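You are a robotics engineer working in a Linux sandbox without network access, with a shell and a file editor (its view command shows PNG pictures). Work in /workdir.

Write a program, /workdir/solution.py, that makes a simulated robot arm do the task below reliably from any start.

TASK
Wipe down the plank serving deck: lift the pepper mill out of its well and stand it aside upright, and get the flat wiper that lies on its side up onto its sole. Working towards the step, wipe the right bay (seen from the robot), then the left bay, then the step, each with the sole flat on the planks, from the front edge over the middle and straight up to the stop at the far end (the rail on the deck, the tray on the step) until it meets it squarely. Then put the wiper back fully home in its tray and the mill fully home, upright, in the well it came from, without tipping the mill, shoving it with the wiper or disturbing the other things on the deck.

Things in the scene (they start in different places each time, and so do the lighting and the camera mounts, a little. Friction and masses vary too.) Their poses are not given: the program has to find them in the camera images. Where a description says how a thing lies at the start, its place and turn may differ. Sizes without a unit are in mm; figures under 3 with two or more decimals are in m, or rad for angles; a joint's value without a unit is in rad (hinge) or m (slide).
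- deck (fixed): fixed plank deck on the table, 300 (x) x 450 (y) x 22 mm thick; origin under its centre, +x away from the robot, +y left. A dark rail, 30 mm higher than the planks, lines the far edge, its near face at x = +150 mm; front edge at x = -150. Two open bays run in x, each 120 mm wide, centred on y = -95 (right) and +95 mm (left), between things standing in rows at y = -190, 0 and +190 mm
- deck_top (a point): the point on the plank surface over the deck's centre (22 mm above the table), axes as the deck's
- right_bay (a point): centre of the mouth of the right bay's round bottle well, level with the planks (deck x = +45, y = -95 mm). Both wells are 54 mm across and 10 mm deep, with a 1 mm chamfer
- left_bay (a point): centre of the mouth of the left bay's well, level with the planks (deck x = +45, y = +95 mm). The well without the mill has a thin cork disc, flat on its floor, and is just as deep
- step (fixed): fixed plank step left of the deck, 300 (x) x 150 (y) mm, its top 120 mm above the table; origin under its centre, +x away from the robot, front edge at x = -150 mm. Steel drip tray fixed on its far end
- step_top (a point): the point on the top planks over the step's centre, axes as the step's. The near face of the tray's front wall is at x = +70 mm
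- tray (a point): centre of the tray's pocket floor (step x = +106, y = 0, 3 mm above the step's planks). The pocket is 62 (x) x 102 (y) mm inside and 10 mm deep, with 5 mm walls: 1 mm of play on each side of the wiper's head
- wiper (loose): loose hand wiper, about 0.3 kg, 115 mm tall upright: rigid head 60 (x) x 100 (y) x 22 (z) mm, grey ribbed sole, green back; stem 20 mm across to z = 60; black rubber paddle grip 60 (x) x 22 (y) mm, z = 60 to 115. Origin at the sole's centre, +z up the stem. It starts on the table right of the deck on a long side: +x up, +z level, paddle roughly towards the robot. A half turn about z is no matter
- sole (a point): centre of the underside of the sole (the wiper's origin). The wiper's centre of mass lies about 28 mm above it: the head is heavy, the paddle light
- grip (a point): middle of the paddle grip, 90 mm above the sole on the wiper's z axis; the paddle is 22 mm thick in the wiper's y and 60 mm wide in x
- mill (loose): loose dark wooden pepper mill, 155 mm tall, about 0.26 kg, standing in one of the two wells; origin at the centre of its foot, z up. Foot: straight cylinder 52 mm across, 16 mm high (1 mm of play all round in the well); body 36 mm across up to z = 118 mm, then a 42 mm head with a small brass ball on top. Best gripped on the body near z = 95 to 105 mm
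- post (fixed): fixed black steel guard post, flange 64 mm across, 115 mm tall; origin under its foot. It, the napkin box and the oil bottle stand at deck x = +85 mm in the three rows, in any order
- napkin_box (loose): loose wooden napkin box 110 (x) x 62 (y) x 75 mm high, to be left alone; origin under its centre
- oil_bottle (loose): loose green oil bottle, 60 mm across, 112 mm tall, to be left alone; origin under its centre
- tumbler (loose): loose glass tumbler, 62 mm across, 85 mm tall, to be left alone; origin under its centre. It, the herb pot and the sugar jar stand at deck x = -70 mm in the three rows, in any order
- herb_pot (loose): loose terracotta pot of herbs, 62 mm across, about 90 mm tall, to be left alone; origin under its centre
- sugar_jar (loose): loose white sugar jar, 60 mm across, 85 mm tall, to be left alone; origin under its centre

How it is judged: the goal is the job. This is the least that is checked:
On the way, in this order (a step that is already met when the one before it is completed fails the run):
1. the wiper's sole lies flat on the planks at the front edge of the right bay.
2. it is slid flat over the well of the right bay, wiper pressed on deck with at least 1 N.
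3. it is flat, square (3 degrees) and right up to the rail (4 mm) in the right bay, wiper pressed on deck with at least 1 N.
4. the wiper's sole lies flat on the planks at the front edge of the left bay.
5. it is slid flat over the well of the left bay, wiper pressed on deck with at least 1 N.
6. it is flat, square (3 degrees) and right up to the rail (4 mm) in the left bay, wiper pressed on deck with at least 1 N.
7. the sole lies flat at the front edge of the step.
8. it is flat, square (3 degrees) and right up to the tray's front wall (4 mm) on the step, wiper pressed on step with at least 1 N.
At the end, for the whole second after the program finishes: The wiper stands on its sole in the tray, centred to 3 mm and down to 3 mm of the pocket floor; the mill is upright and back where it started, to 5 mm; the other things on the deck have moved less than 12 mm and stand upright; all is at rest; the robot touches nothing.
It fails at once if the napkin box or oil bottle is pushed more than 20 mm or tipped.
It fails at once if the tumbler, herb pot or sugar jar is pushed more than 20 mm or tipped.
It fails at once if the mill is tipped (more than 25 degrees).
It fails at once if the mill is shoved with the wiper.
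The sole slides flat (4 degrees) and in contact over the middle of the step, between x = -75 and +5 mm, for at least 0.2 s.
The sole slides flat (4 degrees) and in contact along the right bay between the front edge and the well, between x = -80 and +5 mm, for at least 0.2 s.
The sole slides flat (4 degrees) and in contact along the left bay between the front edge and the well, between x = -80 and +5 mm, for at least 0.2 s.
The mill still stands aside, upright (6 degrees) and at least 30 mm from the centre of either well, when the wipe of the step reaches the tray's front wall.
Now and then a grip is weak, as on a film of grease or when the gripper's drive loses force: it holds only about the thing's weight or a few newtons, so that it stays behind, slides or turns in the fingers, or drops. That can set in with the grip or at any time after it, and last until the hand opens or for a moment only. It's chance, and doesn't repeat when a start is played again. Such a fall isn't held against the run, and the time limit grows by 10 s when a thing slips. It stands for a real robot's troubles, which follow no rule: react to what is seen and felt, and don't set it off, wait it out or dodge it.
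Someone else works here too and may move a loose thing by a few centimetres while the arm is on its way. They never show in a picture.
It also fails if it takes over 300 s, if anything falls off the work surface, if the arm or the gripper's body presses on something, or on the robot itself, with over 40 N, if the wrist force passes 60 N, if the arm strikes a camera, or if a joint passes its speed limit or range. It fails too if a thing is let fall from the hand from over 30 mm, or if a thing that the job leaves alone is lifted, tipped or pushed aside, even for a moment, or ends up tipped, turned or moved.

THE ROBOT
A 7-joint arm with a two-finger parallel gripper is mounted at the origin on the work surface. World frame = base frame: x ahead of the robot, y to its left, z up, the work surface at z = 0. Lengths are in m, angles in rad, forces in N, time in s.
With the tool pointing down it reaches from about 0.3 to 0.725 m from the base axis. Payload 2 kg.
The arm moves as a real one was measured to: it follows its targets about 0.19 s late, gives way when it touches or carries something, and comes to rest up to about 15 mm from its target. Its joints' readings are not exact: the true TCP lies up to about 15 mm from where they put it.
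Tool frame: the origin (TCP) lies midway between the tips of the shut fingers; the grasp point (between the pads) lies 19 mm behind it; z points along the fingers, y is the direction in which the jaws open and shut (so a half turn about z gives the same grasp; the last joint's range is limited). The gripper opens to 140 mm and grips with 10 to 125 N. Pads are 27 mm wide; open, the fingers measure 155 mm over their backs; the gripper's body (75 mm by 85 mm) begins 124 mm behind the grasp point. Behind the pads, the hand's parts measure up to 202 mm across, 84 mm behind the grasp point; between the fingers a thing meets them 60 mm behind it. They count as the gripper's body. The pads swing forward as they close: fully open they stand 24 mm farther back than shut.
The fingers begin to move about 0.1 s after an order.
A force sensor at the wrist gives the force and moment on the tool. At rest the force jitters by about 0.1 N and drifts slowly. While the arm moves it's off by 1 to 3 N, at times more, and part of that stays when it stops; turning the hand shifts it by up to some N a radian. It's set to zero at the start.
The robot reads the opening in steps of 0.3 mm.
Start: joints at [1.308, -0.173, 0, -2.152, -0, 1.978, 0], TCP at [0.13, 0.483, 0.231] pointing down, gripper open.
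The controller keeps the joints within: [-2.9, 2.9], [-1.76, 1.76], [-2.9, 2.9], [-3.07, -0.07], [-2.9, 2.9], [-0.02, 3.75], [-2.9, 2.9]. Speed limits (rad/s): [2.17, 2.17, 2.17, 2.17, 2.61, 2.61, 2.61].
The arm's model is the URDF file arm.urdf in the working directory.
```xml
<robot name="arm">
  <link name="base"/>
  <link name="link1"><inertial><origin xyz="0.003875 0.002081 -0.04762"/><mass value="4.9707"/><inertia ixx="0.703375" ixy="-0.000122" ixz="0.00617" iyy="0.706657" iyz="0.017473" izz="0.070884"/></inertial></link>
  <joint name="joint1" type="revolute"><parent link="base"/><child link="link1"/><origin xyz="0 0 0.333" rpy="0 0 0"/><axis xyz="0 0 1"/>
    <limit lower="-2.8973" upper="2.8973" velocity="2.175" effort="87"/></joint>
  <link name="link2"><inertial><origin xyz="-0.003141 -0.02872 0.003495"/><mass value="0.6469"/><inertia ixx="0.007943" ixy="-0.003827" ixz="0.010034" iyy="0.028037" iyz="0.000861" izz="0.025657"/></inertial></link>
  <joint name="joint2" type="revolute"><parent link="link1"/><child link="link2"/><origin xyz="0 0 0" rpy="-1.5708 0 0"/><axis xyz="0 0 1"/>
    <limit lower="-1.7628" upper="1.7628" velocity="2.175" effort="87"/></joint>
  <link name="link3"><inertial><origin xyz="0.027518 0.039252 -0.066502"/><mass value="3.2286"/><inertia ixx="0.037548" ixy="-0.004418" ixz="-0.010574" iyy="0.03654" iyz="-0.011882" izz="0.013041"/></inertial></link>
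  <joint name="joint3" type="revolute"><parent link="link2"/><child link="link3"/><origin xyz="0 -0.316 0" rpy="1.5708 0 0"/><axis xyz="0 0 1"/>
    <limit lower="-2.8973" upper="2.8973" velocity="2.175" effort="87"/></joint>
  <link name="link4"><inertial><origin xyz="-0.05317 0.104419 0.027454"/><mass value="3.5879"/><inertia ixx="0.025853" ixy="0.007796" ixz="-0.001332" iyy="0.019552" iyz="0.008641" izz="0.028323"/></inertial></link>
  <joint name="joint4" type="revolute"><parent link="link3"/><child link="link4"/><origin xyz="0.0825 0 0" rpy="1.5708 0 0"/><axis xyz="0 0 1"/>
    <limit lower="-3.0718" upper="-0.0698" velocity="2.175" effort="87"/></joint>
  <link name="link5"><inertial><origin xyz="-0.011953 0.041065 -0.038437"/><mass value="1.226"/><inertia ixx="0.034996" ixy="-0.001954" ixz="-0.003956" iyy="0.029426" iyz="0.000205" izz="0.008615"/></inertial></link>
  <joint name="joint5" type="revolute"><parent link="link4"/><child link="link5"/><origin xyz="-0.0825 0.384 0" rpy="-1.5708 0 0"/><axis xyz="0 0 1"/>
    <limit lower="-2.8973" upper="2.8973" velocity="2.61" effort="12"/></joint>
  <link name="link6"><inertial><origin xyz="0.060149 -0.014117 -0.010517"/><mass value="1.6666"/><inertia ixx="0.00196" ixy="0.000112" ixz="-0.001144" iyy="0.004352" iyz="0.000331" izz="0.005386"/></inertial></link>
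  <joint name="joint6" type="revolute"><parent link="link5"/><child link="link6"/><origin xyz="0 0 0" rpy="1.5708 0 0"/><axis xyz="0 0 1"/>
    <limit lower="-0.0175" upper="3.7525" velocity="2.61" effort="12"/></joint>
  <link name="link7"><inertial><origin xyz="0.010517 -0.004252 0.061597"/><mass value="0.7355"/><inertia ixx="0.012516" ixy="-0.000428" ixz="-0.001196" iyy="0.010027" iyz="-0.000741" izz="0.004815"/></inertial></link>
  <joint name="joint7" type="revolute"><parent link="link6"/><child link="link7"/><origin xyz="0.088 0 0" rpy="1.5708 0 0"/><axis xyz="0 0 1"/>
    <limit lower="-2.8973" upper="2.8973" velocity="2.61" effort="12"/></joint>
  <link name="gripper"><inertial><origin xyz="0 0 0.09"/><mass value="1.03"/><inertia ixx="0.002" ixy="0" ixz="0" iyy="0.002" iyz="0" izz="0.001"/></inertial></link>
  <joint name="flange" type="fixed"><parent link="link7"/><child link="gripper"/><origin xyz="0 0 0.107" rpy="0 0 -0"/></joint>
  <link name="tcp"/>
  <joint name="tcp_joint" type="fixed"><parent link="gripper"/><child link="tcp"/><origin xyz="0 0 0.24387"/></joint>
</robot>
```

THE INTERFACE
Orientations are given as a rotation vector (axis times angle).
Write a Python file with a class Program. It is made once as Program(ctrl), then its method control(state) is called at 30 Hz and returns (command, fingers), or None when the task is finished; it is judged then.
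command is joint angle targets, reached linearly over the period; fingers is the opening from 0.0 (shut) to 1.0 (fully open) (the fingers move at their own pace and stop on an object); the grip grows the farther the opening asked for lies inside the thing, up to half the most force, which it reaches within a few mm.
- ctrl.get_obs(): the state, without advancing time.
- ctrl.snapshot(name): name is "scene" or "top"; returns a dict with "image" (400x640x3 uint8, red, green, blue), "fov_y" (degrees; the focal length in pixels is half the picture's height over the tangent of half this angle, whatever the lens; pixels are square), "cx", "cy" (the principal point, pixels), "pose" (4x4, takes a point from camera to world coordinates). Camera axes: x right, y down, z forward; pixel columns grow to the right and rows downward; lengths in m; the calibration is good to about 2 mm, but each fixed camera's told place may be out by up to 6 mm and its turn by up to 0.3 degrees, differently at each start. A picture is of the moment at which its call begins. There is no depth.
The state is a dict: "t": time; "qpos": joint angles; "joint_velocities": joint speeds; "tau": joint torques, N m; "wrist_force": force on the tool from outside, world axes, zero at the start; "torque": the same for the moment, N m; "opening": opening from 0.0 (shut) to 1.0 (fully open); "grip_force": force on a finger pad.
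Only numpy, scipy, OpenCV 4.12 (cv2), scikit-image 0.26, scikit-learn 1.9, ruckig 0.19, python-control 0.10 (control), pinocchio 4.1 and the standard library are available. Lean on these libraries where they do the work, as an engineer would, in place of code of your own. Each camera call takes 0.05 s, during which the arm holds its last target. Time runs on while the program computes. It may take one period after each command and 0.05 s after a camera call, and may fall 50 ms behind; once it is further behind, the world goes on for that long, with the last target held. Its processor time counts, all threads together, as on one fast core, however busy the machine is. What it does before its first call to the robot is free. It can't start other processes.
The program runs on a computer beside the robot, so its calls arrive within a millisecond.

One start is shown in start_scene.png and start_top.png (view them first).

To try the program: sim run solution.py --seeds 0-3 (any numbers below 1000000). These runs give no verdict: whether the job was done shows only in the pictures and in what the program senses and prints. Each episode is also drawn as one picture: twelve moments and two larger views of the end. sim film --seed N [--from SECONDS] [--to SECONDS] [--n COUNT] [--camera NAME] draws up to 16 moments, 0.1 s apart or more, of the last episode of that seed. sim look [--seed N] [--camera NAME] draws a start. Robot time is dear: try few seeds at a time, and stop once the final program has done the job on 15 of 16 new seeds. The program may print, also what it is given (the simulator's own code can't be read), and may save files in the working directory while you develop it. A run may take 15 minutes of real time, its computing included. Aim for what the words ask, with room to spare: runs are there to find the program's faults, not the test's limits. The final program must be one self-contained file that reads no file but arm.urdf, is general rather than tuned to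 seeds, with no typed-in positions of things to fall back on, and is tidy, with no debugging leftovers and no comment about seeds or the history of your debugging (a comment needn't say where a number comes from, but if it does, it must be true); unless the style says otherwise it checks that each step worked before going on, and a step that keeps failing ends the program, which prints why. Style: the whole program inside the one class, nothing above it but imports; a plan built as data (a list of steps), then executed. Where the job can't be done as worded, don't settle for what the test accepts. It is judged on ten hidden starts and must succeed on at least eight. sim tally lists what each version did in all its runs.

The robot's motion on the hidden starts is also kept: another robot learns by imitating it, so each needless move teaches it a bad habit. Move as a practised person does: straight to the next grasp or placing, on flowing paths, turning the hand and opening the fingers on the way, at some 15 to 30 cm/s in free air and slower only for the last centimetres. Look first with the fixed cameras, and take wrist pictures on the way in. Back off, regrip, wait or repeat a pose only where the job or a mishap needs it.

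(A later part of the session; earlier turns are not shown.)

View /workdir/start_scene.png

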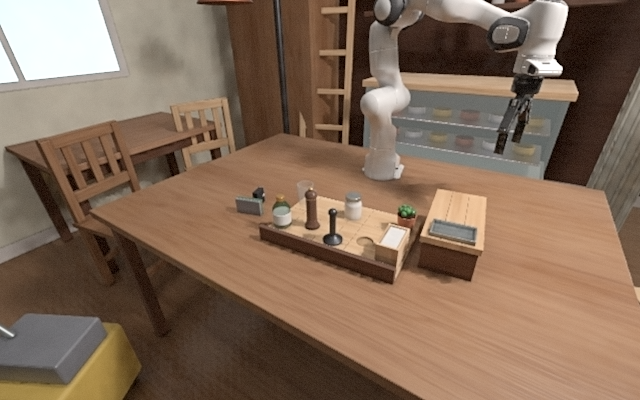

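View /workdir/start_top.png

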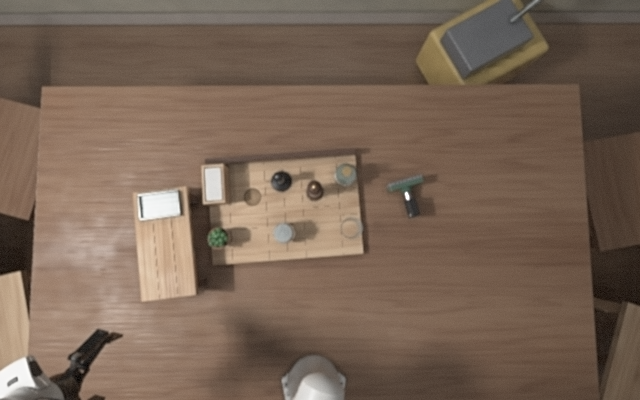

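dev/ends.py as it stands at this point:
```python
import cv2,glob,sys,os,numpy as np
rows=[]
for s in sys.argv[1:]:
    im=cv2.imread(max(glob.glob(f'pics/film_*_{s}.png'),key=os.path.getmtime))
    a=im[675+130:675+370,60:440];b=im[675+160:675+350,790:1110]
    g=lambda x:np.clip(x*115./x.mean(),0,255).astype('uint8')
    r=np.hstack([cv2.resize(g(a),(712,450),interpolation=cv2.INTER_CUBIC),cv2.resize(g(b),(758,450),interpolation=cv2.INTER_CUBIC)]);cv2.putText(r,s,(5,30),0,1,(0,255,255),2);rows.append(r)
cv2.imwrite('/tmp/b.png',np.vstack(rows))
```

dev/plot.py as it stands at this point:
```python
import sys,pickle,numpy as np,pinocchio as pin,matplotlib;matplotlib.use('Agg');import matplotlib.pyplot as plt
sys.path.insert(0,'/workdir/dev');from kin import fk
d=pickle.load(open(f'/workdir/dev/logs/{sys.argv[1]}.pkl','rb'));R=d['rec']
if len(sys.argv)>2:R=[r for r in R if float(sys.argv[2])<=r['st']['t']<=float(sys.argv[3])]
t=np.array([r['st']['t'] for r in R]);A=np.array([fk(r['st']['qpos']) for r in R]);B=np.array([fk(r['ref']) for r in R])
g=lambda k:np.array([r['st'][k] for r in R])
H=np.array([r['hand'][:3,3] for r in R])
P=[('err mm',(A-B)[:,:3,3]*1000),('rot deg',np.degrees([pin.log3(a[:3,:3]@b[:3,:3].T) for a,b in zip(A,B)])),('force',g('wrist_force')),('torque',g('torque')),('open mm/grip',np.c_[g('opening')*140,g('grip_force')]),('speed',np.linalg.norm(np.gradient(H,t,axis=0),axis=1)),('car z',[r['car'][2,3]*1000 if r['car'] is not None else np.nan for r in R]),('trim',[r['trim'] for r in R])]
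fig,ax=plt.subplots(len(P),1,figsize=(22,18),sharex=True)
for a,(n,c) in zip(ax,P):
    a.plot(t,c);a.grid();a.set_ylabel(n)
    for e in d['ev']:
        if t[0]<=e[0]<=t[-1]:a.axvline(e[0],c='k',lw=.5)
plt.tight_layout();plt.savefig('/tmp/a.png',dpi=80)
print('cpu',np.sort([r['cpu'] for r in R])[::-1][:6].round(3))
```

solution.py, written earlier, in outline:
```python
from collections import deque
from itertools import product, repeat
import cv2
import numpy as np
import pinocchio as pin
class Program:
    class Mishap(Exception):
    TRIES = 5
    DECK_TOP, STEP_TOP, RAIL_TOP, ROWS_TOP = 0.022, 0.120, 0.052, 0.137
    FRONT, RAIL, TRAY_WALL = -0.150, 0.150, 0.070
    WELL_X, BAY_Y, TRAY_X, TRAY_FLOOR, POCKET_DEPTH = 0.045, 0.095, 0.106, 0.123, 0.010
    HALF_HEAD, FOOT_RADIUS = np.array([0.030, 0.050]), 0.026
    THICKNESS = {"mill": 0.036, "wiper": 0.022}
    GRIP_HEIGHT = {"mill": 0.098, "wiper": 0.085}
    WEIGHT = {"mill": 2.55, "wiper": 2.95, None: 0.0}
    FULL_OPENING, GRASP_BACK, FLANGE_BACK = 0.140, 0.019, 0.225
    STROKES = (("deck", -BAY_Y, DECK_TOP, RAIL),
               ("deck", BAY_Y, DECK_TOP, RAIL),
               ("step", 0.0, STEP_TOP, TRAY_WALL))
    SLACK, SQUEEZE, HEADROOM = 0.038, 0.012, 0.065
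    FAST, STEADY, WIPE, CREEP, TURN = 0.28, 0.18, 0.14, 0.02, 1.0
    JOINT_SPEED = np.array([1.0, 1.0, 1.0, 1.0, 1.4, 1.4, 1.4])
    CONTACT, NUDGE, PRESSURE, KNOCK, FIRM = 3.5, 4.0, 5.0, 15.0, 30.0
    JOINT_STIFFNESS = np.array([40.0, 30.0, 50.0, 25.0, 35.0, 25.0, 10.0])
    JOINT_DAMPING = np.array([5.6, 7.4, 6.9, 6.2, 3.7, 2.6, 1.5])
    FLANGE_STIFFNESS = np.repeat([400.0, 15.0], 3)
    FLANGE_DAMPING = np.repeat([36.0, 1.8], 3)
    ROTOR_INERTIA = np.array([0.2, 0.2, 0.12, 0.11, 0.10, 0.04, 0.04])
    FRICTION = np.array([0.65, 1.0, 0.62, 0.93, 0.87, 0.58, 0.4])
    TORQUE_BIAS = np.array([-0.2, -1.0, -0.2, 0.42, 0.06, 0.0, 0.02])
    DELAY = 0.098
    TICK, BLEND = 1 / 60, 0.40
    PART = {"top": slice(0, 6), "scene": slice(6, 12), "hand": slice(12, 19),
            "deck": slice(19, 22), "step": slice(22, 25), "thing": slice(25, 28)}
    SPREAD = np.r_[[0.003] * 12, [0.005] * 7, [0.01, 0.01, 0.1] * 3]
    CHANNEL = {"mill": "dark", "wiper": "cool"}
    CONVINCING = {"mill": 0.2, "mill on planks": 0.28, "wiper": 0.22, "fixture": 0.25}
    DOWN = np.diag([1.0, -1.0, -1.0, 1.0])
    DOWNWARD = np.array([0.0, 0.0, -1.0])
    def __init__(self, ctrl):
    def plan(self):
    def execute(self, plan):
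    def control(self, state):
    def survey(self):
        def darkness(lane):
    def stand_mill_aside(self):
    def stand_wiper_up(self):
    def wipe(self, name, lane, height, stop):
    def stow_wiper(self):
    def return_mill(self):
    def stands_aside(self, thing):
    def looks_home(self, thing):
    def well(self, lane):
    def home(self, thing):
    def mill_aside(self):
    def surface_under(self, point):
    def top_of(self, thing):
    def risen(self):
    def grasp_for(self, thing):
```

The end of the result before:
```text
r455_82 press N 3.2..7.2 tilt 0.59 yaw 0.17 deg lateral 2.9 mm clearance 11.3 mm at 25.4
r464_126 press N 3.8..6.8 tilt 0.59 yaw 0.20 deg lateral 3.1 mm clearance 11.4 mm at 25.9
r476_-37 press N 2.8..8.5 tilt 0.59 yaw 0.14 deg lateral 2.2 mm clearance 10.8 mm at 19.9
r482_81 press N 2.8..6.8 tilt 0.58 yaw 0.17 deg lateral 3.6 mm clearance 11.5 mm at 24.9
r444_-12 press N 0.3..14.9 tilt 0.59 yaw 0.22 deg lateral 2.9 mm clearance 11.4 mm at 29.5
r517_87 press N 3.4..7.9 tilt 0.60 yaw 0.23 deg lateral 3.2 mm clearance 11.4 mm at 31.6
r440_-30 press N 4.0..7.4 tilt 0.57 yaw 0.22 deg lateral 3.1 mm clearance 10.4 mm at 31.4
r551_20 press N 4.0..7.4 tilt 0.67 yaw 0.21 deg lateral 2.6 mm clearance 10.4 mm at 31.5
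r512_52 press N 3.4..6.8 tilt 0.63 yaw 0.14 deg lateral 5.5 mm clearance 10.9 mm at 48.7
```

```bash
cd /workdir && sim run solution.py --seeds 110-115; sim tally | tail -1; python - <<'E'
import sys,pickle,numpy as np
sys.path.insert(0,'/workdir');from solution import Program
g=Program(None);d=pickle.load(open('dev/logs/r444_-12.pkl','rb'));g.anchor,g.estimate=d['anchor'],d['est']
for r in d['rec']:
    if r['held']=='wiper' and r['soft'] and not 2.5<r['felt'][2]<9: print(round(r['st']['t'],2),(g.relative('deck',r['car'])[:3,3]*1e3).round(),r['felt'].round(1))
E
python dev/ends.py 104 105 106 107; cp /tmp/b.png /tmp/e1.png; python dev/ends.py 108 109 110 111; cp /tmp/b.png /tmp/e2.png; python dev/ends.py 112 113 114 115; cp /tmp/b.png /tmp/e3.png
```

View /tmp/e1.png

View /tmp/e2.png

View /tmp/e3.png

```text
seed 110: ran (42.74 s, 0.28 s of it while the program computed)
  peaks (forces smoothed over 0.04 s; joint_speed as a share of its limit): {'wrist_N': 8.87, 'joint_speed': 0.55}
  printed:
    Done after 41.4 s.
seed 111: ran (41.89 s, 0.28 s of it while the program computed)
  peaks (forces smoothed over 0.04 s; joint_speed as a share of its limit): {'wrist_N': 8.02, 'joint_speed': 0.57}
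  printed:
    Done after 40.6 s.
seed 112: ran (43.54 s, 0.28 s of it while the program computed)
  peaks (forces smoothed over 0.04 s; joint_speed as a share of its limit): {'wrist_N': 10.87, 'joint_speed': 0.58}
  printed:
    Done after 42.2 s.
seed 113: ran (42.23 s, 0.28 s of it while the program computed)
  peaks (forces smoothed over 0.04 s; joint_speed as a share of its limit): {'wrist_N': 8.6, 'joint_speed': 0.54}
  printed:
    Done after 40.9 s.
seed 114: ran (64.33 s, 0.26 s of it while the program computed)
  peaks (forces smoothed over 0.04 s; joint_speed as a share of its limit): {'wrist_N': 8.89, 'joint_speed': 0.54}
  printed:
    33.6 s: the mill has been moved.
    36.6 s, trying to put the mill in its well: the fingers closed to 24 mm with 0 N.
    40.2 s: the mill has been moved.
    43.2 s, trying to put the mill in its well: the fingers closed to 24 mm with 0 N.
    46.8 s: the mill has been moved.
    49.8 s, trying to put the mill in its well: the fingers closed to 24 mm with 0 N.
    53.4 s: the mill has been moved.
    56.4 s, trying to put the mill in its well: the fingers closed to 24 mm with 0 N.
    60.0 s: the mill has been moved.
    63.0 s, trying to put the mill in its well: the fingers closed to 24 mm with 0 N.
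    Stopped: could not put the mill in its well in 5 tries.
seed 115: ran (42.26 s, 0.26 s of it while the program computed)
  peaks (forces smoothed over 0.04 s; joint_speed as a share of its limit): {'wrist_N': 9.02, 'joint_speed': 0.54}
  printed:
    Done after 41.0 s.
seed 110 drawn, picture: /workdir/pics/film_70_110.png
seed 111 drawn, picture: /workdir/pics/film_70_111.png
seed 112 drawn, picture: /workdir/pics/film_70_112.png
seed 113 drawn, picture: /workdir/pics/film_70_113.png
seed 114 drawn, picture: /workdir/pics/film_70_114.png
seed 115 drawn, picture: /workdir/pics/film_70_115.png
6 run
version 15, solution.py as it stands: 16 runs, on seeds 100-115; peak wrist force 11 N, highest fall 0 mm, largest shift of a thing to be left alone 174 mm
26.23 [-118.  -94.   22.] [-3.5 -0.4  9.2]
26.26 [-117.  -94.   22.] [-4.2 -0.8  9.3]
26.29 [-116.  -94.   22.] [-3.9 -0.8  9.4]
31.79 [-122.   95.   22.] [-5.1  2.4 18.6]
31.82 [-122.   96.   22.] [0.4 0.1 1.6]
31.89 [-121.   96.   22.] [-0.   0.6  0.4]
31.93 [-121.   95.   22.] [ 0.4 -0.1  0.1]
31.96 [-121.   94.   22.] [ 0.4 -0.   0.2]
31.99 [-121.   94.   22.] [ 0.2 -0.1  0.4]
32.06 [-120.   94.   22.] [-2.2 -1.   9.9]
32.09 [-119.   94.   22.] [-0.  -0.   1.1]
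32.73 [-33.  94.  22.] [-3.1 -1.3 14.9]
32.76 [-29.  94.  22.] [ 1.  -1.5  2.1]
32.83 [-20.  94.  22.] [-2.4 -1.1 11.3]
32.86 [-15.  94.  23.] [ 0.5 -0.2  0.6]
32.96 [-1. 95. 23.] [-0.5 -0.7  2.5]
37.73 [-157.  323.  120.] [ 0.4 -0.2 -0.2]
37.76 [-157.  323.  120.] [ 0.2 -0.8  0.7]
37.79 [-158.  323.  120.] [ 0.3 -0.6  2.4]
37.96 [-153.  324.  120.] [-1.4  0.3  2.4]
37.99 [-150.  325.  120.] [-1.4 -0.2  1.8]
38.06 [-142.  326.  120.] [-3.5 -0.5  9.4]
38.09 [-137.  326.  120.] [-3.1 -0.6 11.1]
38.12 [-132.  326.  120.] [-1.7 -1.1  9.8]
38.19 [-121.  325.  120.] [ 0.9 -0.9  0.6]
38.23 [-116.  324.  120.] [-0.3 -0.8  0.5]
38.29 [-105.  323.  120.] [-2.1 -1.2 10.2]
38.36 [-96. 323. 120.] [ 0.4 -1.1  1.4]
38.39 [-92. 322. 120.] [ 0.3 -0.7  1.2]
38.46 [-83. 322. 120.] [-2.9 -1.9 12.2]
38.49 [-79. 323. 120.] [-1.  -1.3 10.8]
38.56 [-70. 323. 120.] [ 0.6 -0.4  0.3]
38.59 [-66. 323. 120.] [-0.5 -0.4  0.9]
38.66 [-56. 323. 120.] [-0.6 -0.2  9.3]
38.69 [-52. 323. 120.] [-0.5 -0.7  1.2]
38.73 [-47. 323. 120.] [-0.1 -0.8  0.6]
38.76 [-42. 323. 120.] [-0.1 -0.5  0.8]
38.92 [-18. 322. 120.] [-2.4 -1.2 10.2]
38.96 [-15. 321. 120.] [-1.6 -1.2 12.5]
38.99 [-12. 321. 120.] [-0.8 -1.6 12.1]
39.02 [ -9. 321. 120.] [ 1.8 -0.9  1.3]
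39.06 [ -7. 321. 121.] [ 0.8 -1.   1. ]
39.12 [ -5. 321. 120.] [ 1.5 -0.5  0.5]
39.16 [ -5. 321. 120.] [ 0.2 -0.8  0.8]
39.36 [ -2. 321. 121.] [-0.9 -1.   1.7]
39.42 [ -1. 322. 120.] [-2.1 -1.9  9.2]
39.46 [  0. 322. 120.] [ 1.3 -0.8  2.5]
39.49 [  1. 322. 121.] [-0.3 -0.8  0.7]
39.56 [  2. 322. 120.] [-1.9 -1.7 11.6]
39.59 [  3. 322. 120.] [ 1.4 -0.7  1.3]
39.62 [  4. 322. 121.] [-0.2 -1.1  1. ]
41.83 [ 68. 317. 134.] [-0.8 -1.3 -0.6]
41.86 [ 70. 318. 134.] [-0.1 -1.   0.2]
41.89 [ 71. 320. 133.] [-1.9 -3.3  2.1]
41.92 [ 71. 320. 133.] [-2.9 -4.1  1.8]
41.96 [ 71. 320. 132.] [-3.  -4.2  1.9]
41.99 [ 71. 320. 132.] [-3.7 -4.5  2.1]
42.02 [ 71. 320. 131.] [-3.9 -4.4  1.9]
42.06 [ 71. 320. 130.] [-4.5 -4.7  1.8]
42.09 [ 71. 320. 129.] [-4.5 -5.   2.2]
42.12 [ 71. 320. 128.] [-5.7 -7.3  9.5]
```

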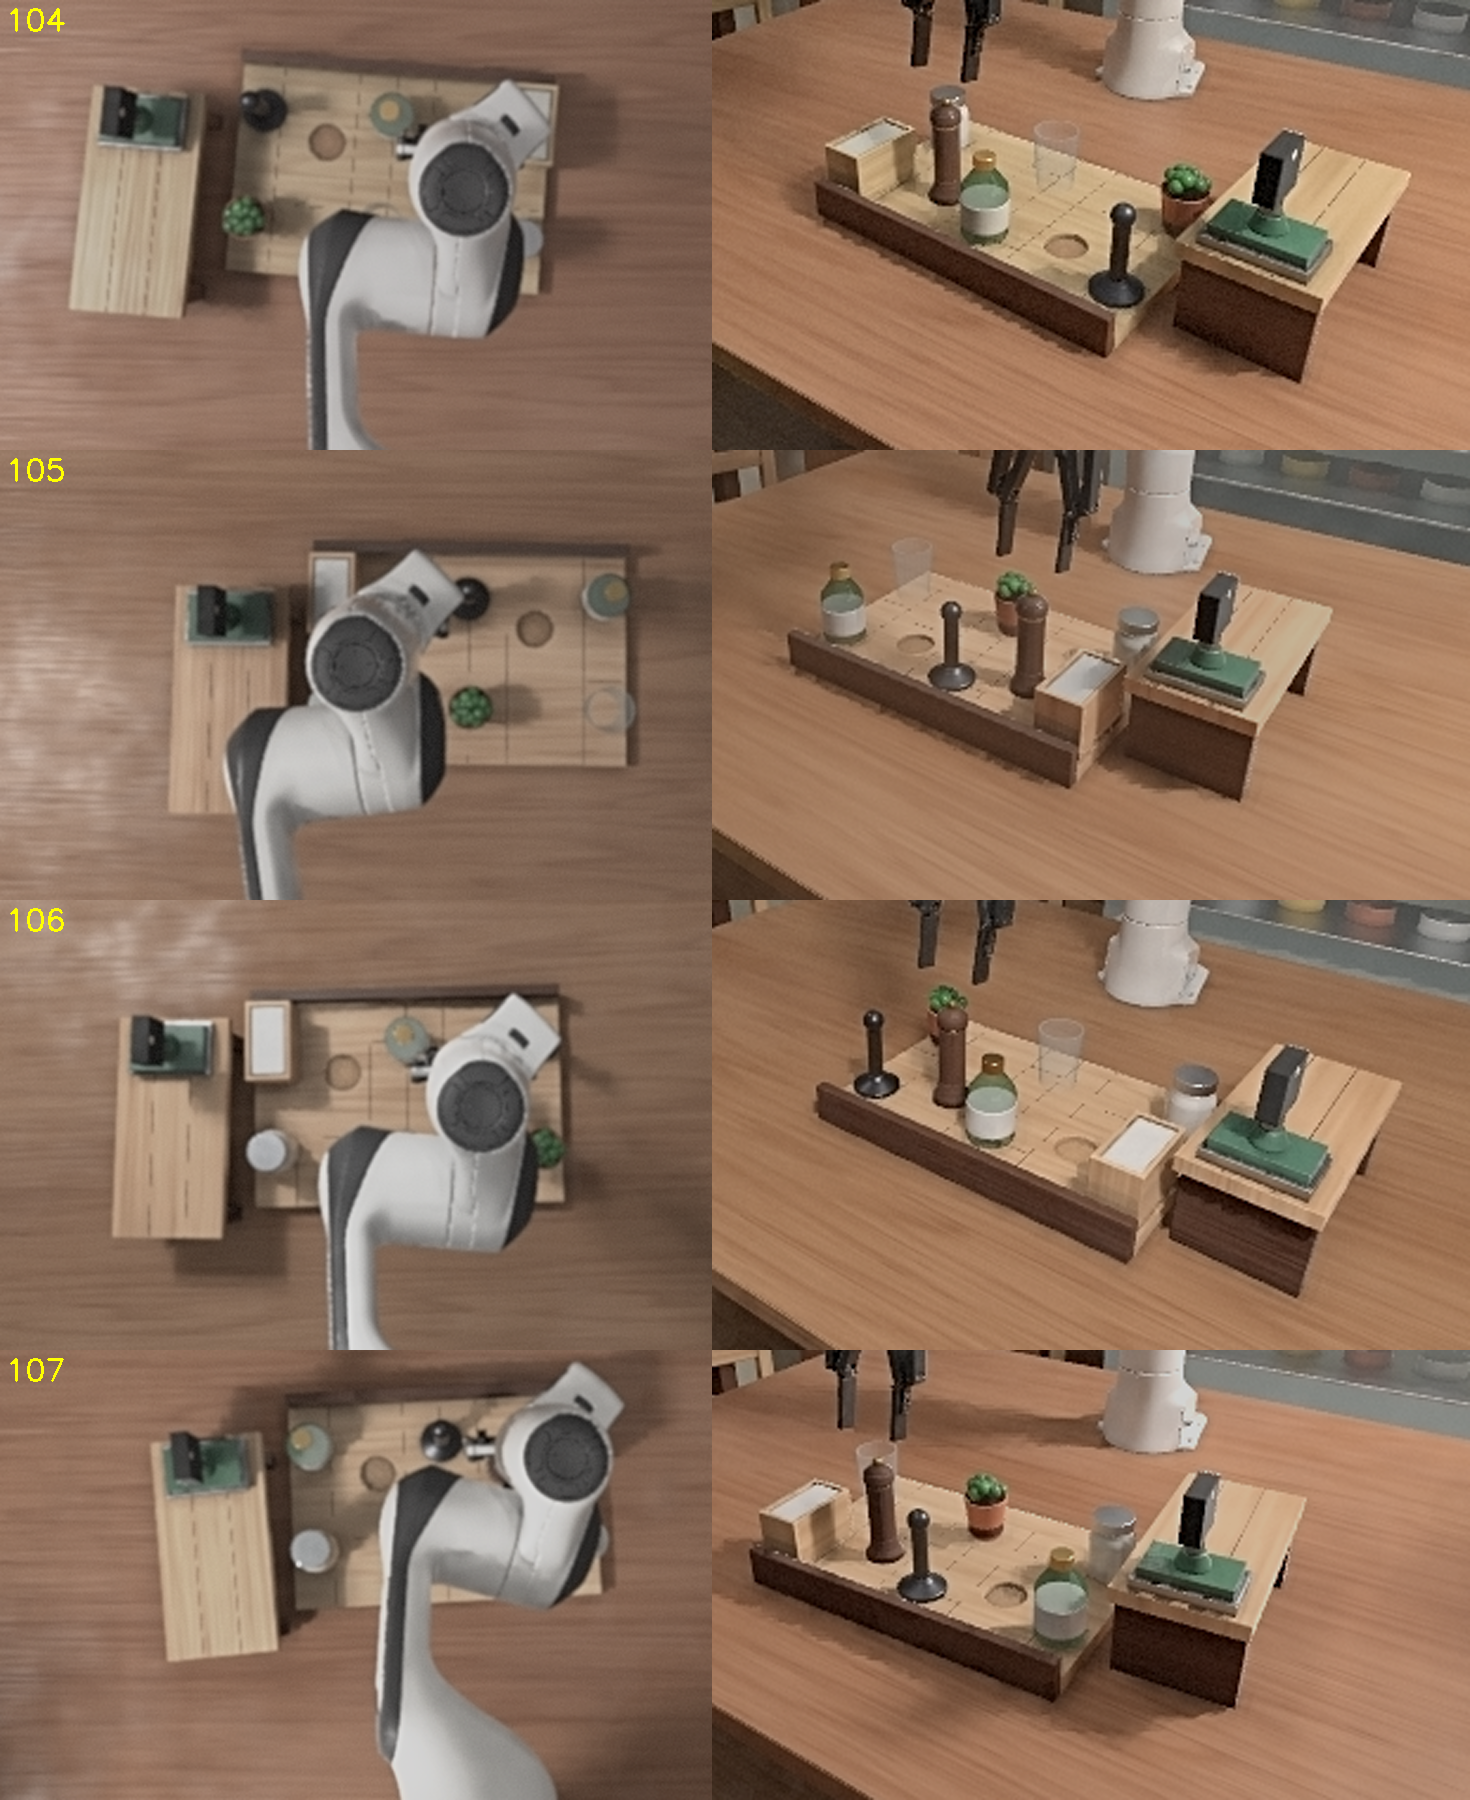

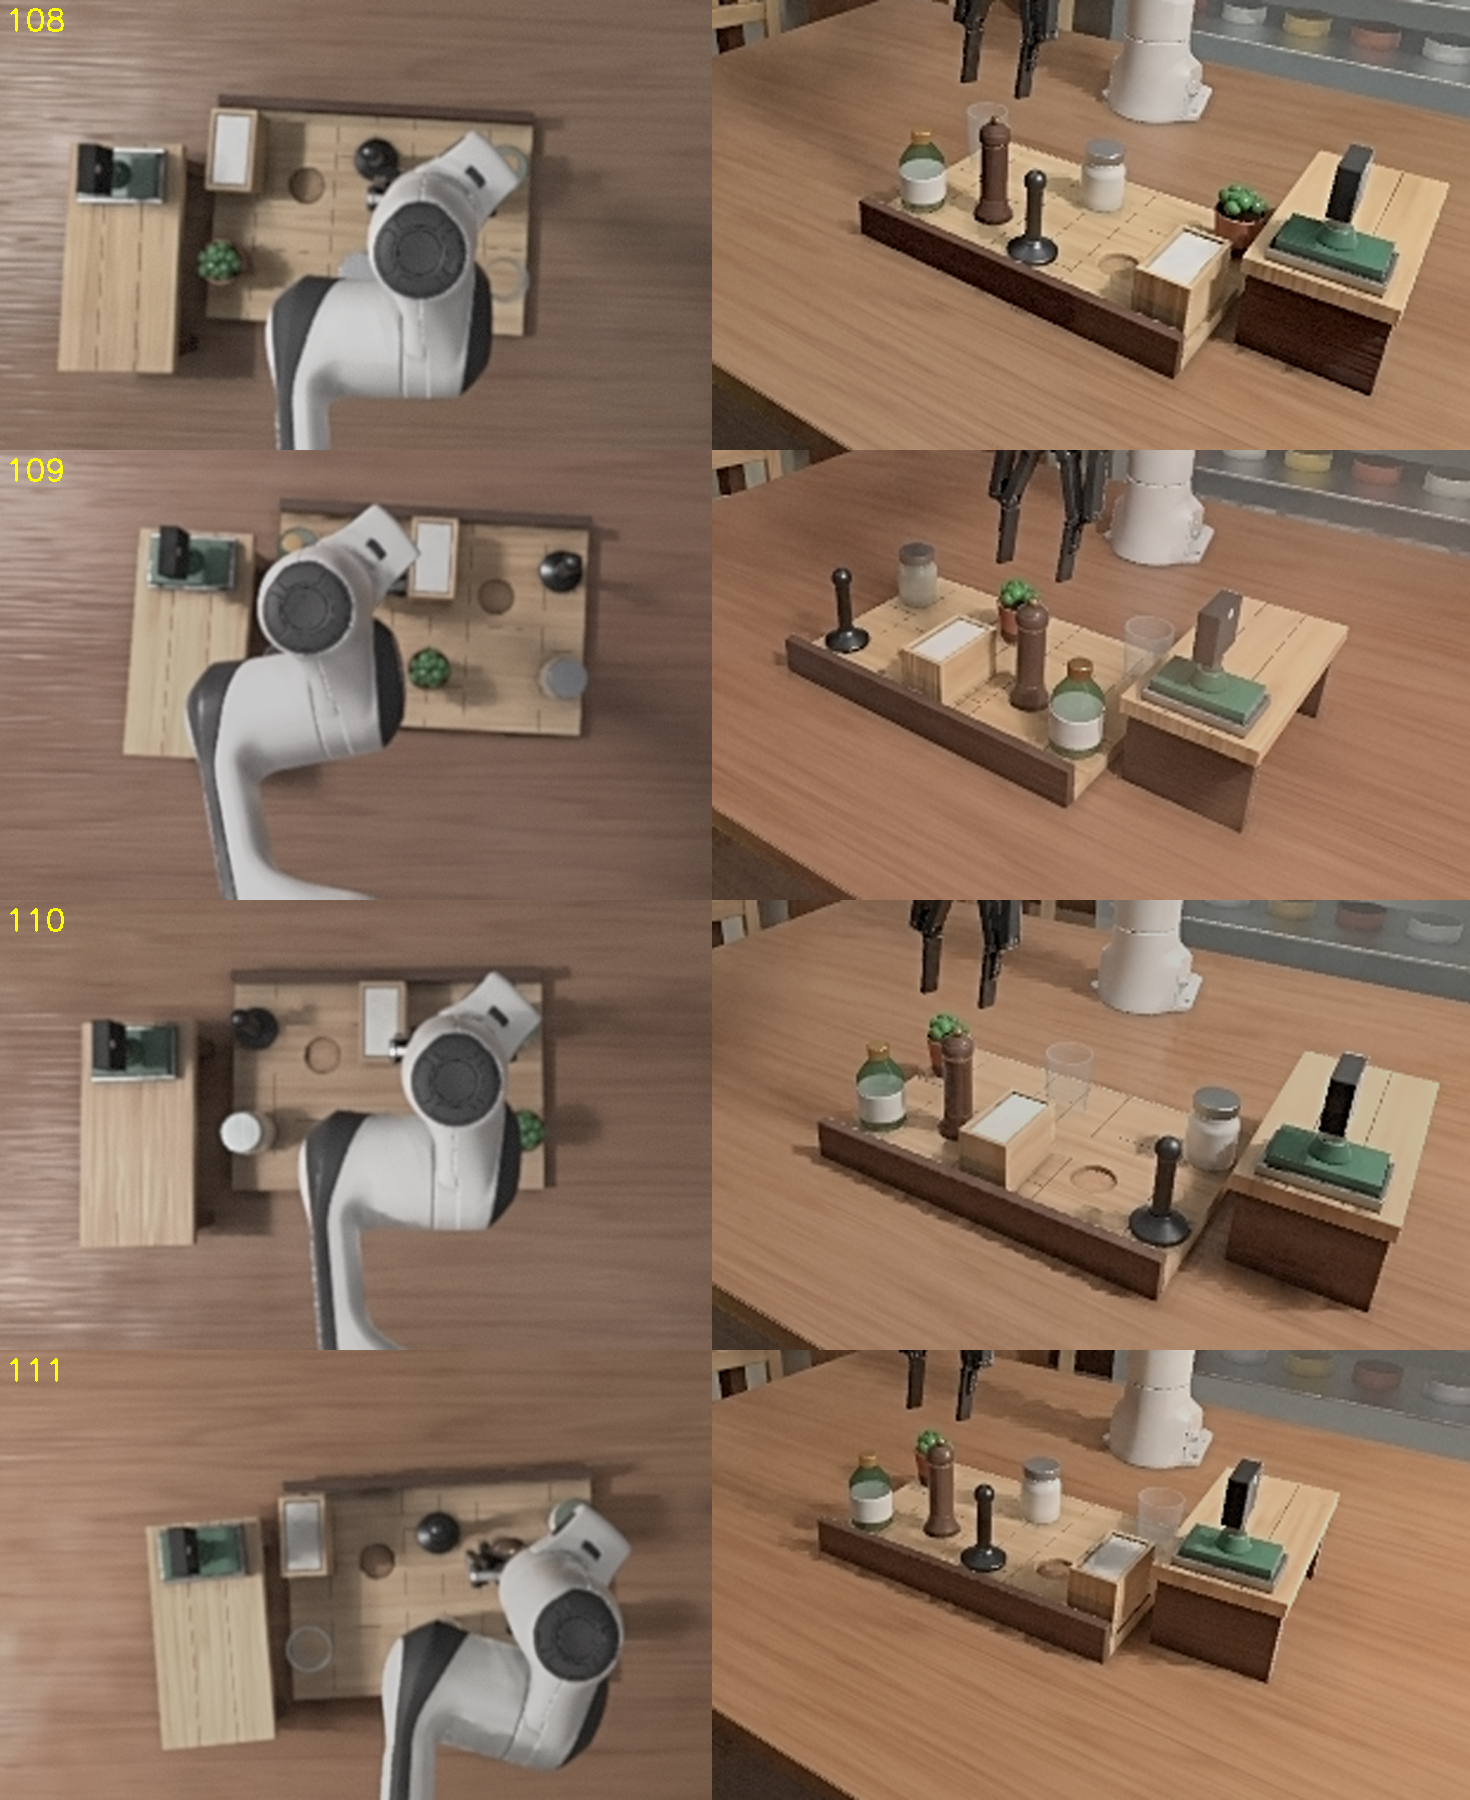

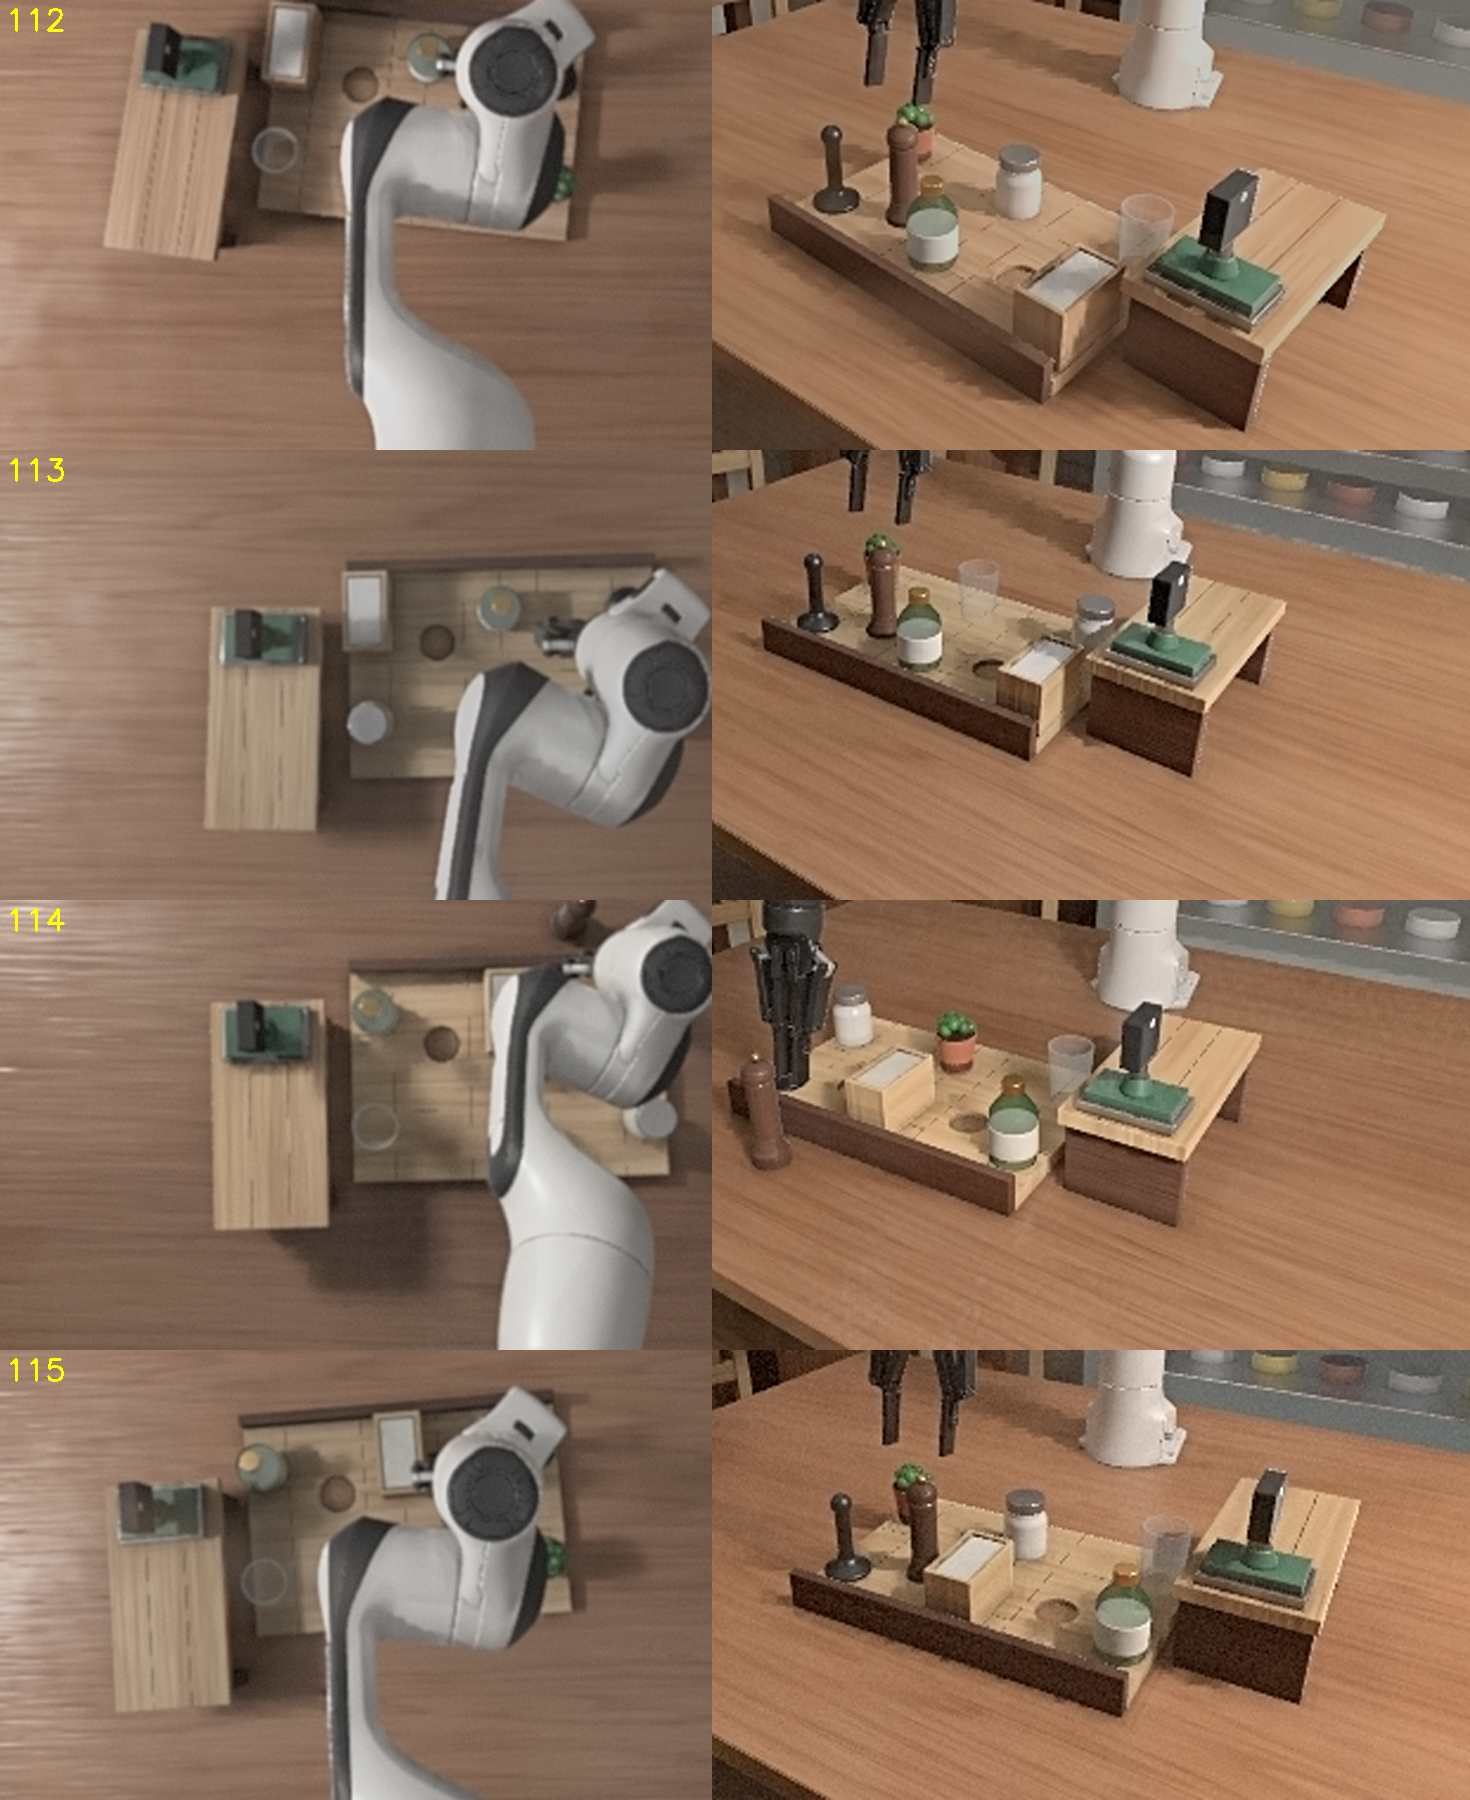

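```bash
cd /workdir && cp solution.py dev/solution_v5.py && python dev/plot.py r444_-12 25 41; cat > dev/t18.py <<'E'
import sys,pickle,numpy as np,glob,os
for f in sorted(glob.glob('/workdir/dev/logs/*.pkl'),key=os.path.getmtime):
    d=pickle.load(open(f,'rb'));R=d['rec']
    if 'soft' not in R[0]:continue
    segs=[];cur=[]
    for r in R:
        if r['held']=='wiper' and r['soft']:cur.append(r)
        elif cur:segs.append(cur);cur=[]
    out=[]
    for s in segs:
        if len(s)<55:continue
        z=np.array([r['felt'][2] for r in s[12:-12]]);x=np.array([r['felt'][0] for r in s[12:45]])
        out.append('%.1f/%.1f/mu%.2f'%(np.diff(z).std()/1.41,z.min(),-x.mean()/5))
    print(os.path.basename(f),*out)
E
python dev/t18.py
```

View /tmp/a.png

```text
cpu [0.001 0.001 0.001 0.001 0.001 0.001]
Traceback (most recent call last):
  File "/workdir/dev/t18.py", line 7, in <module>
    if r['held']=='wiper' and r['soft']:cur.append(r)
       ~^^^^^^^^
KeyError: 'held'
```

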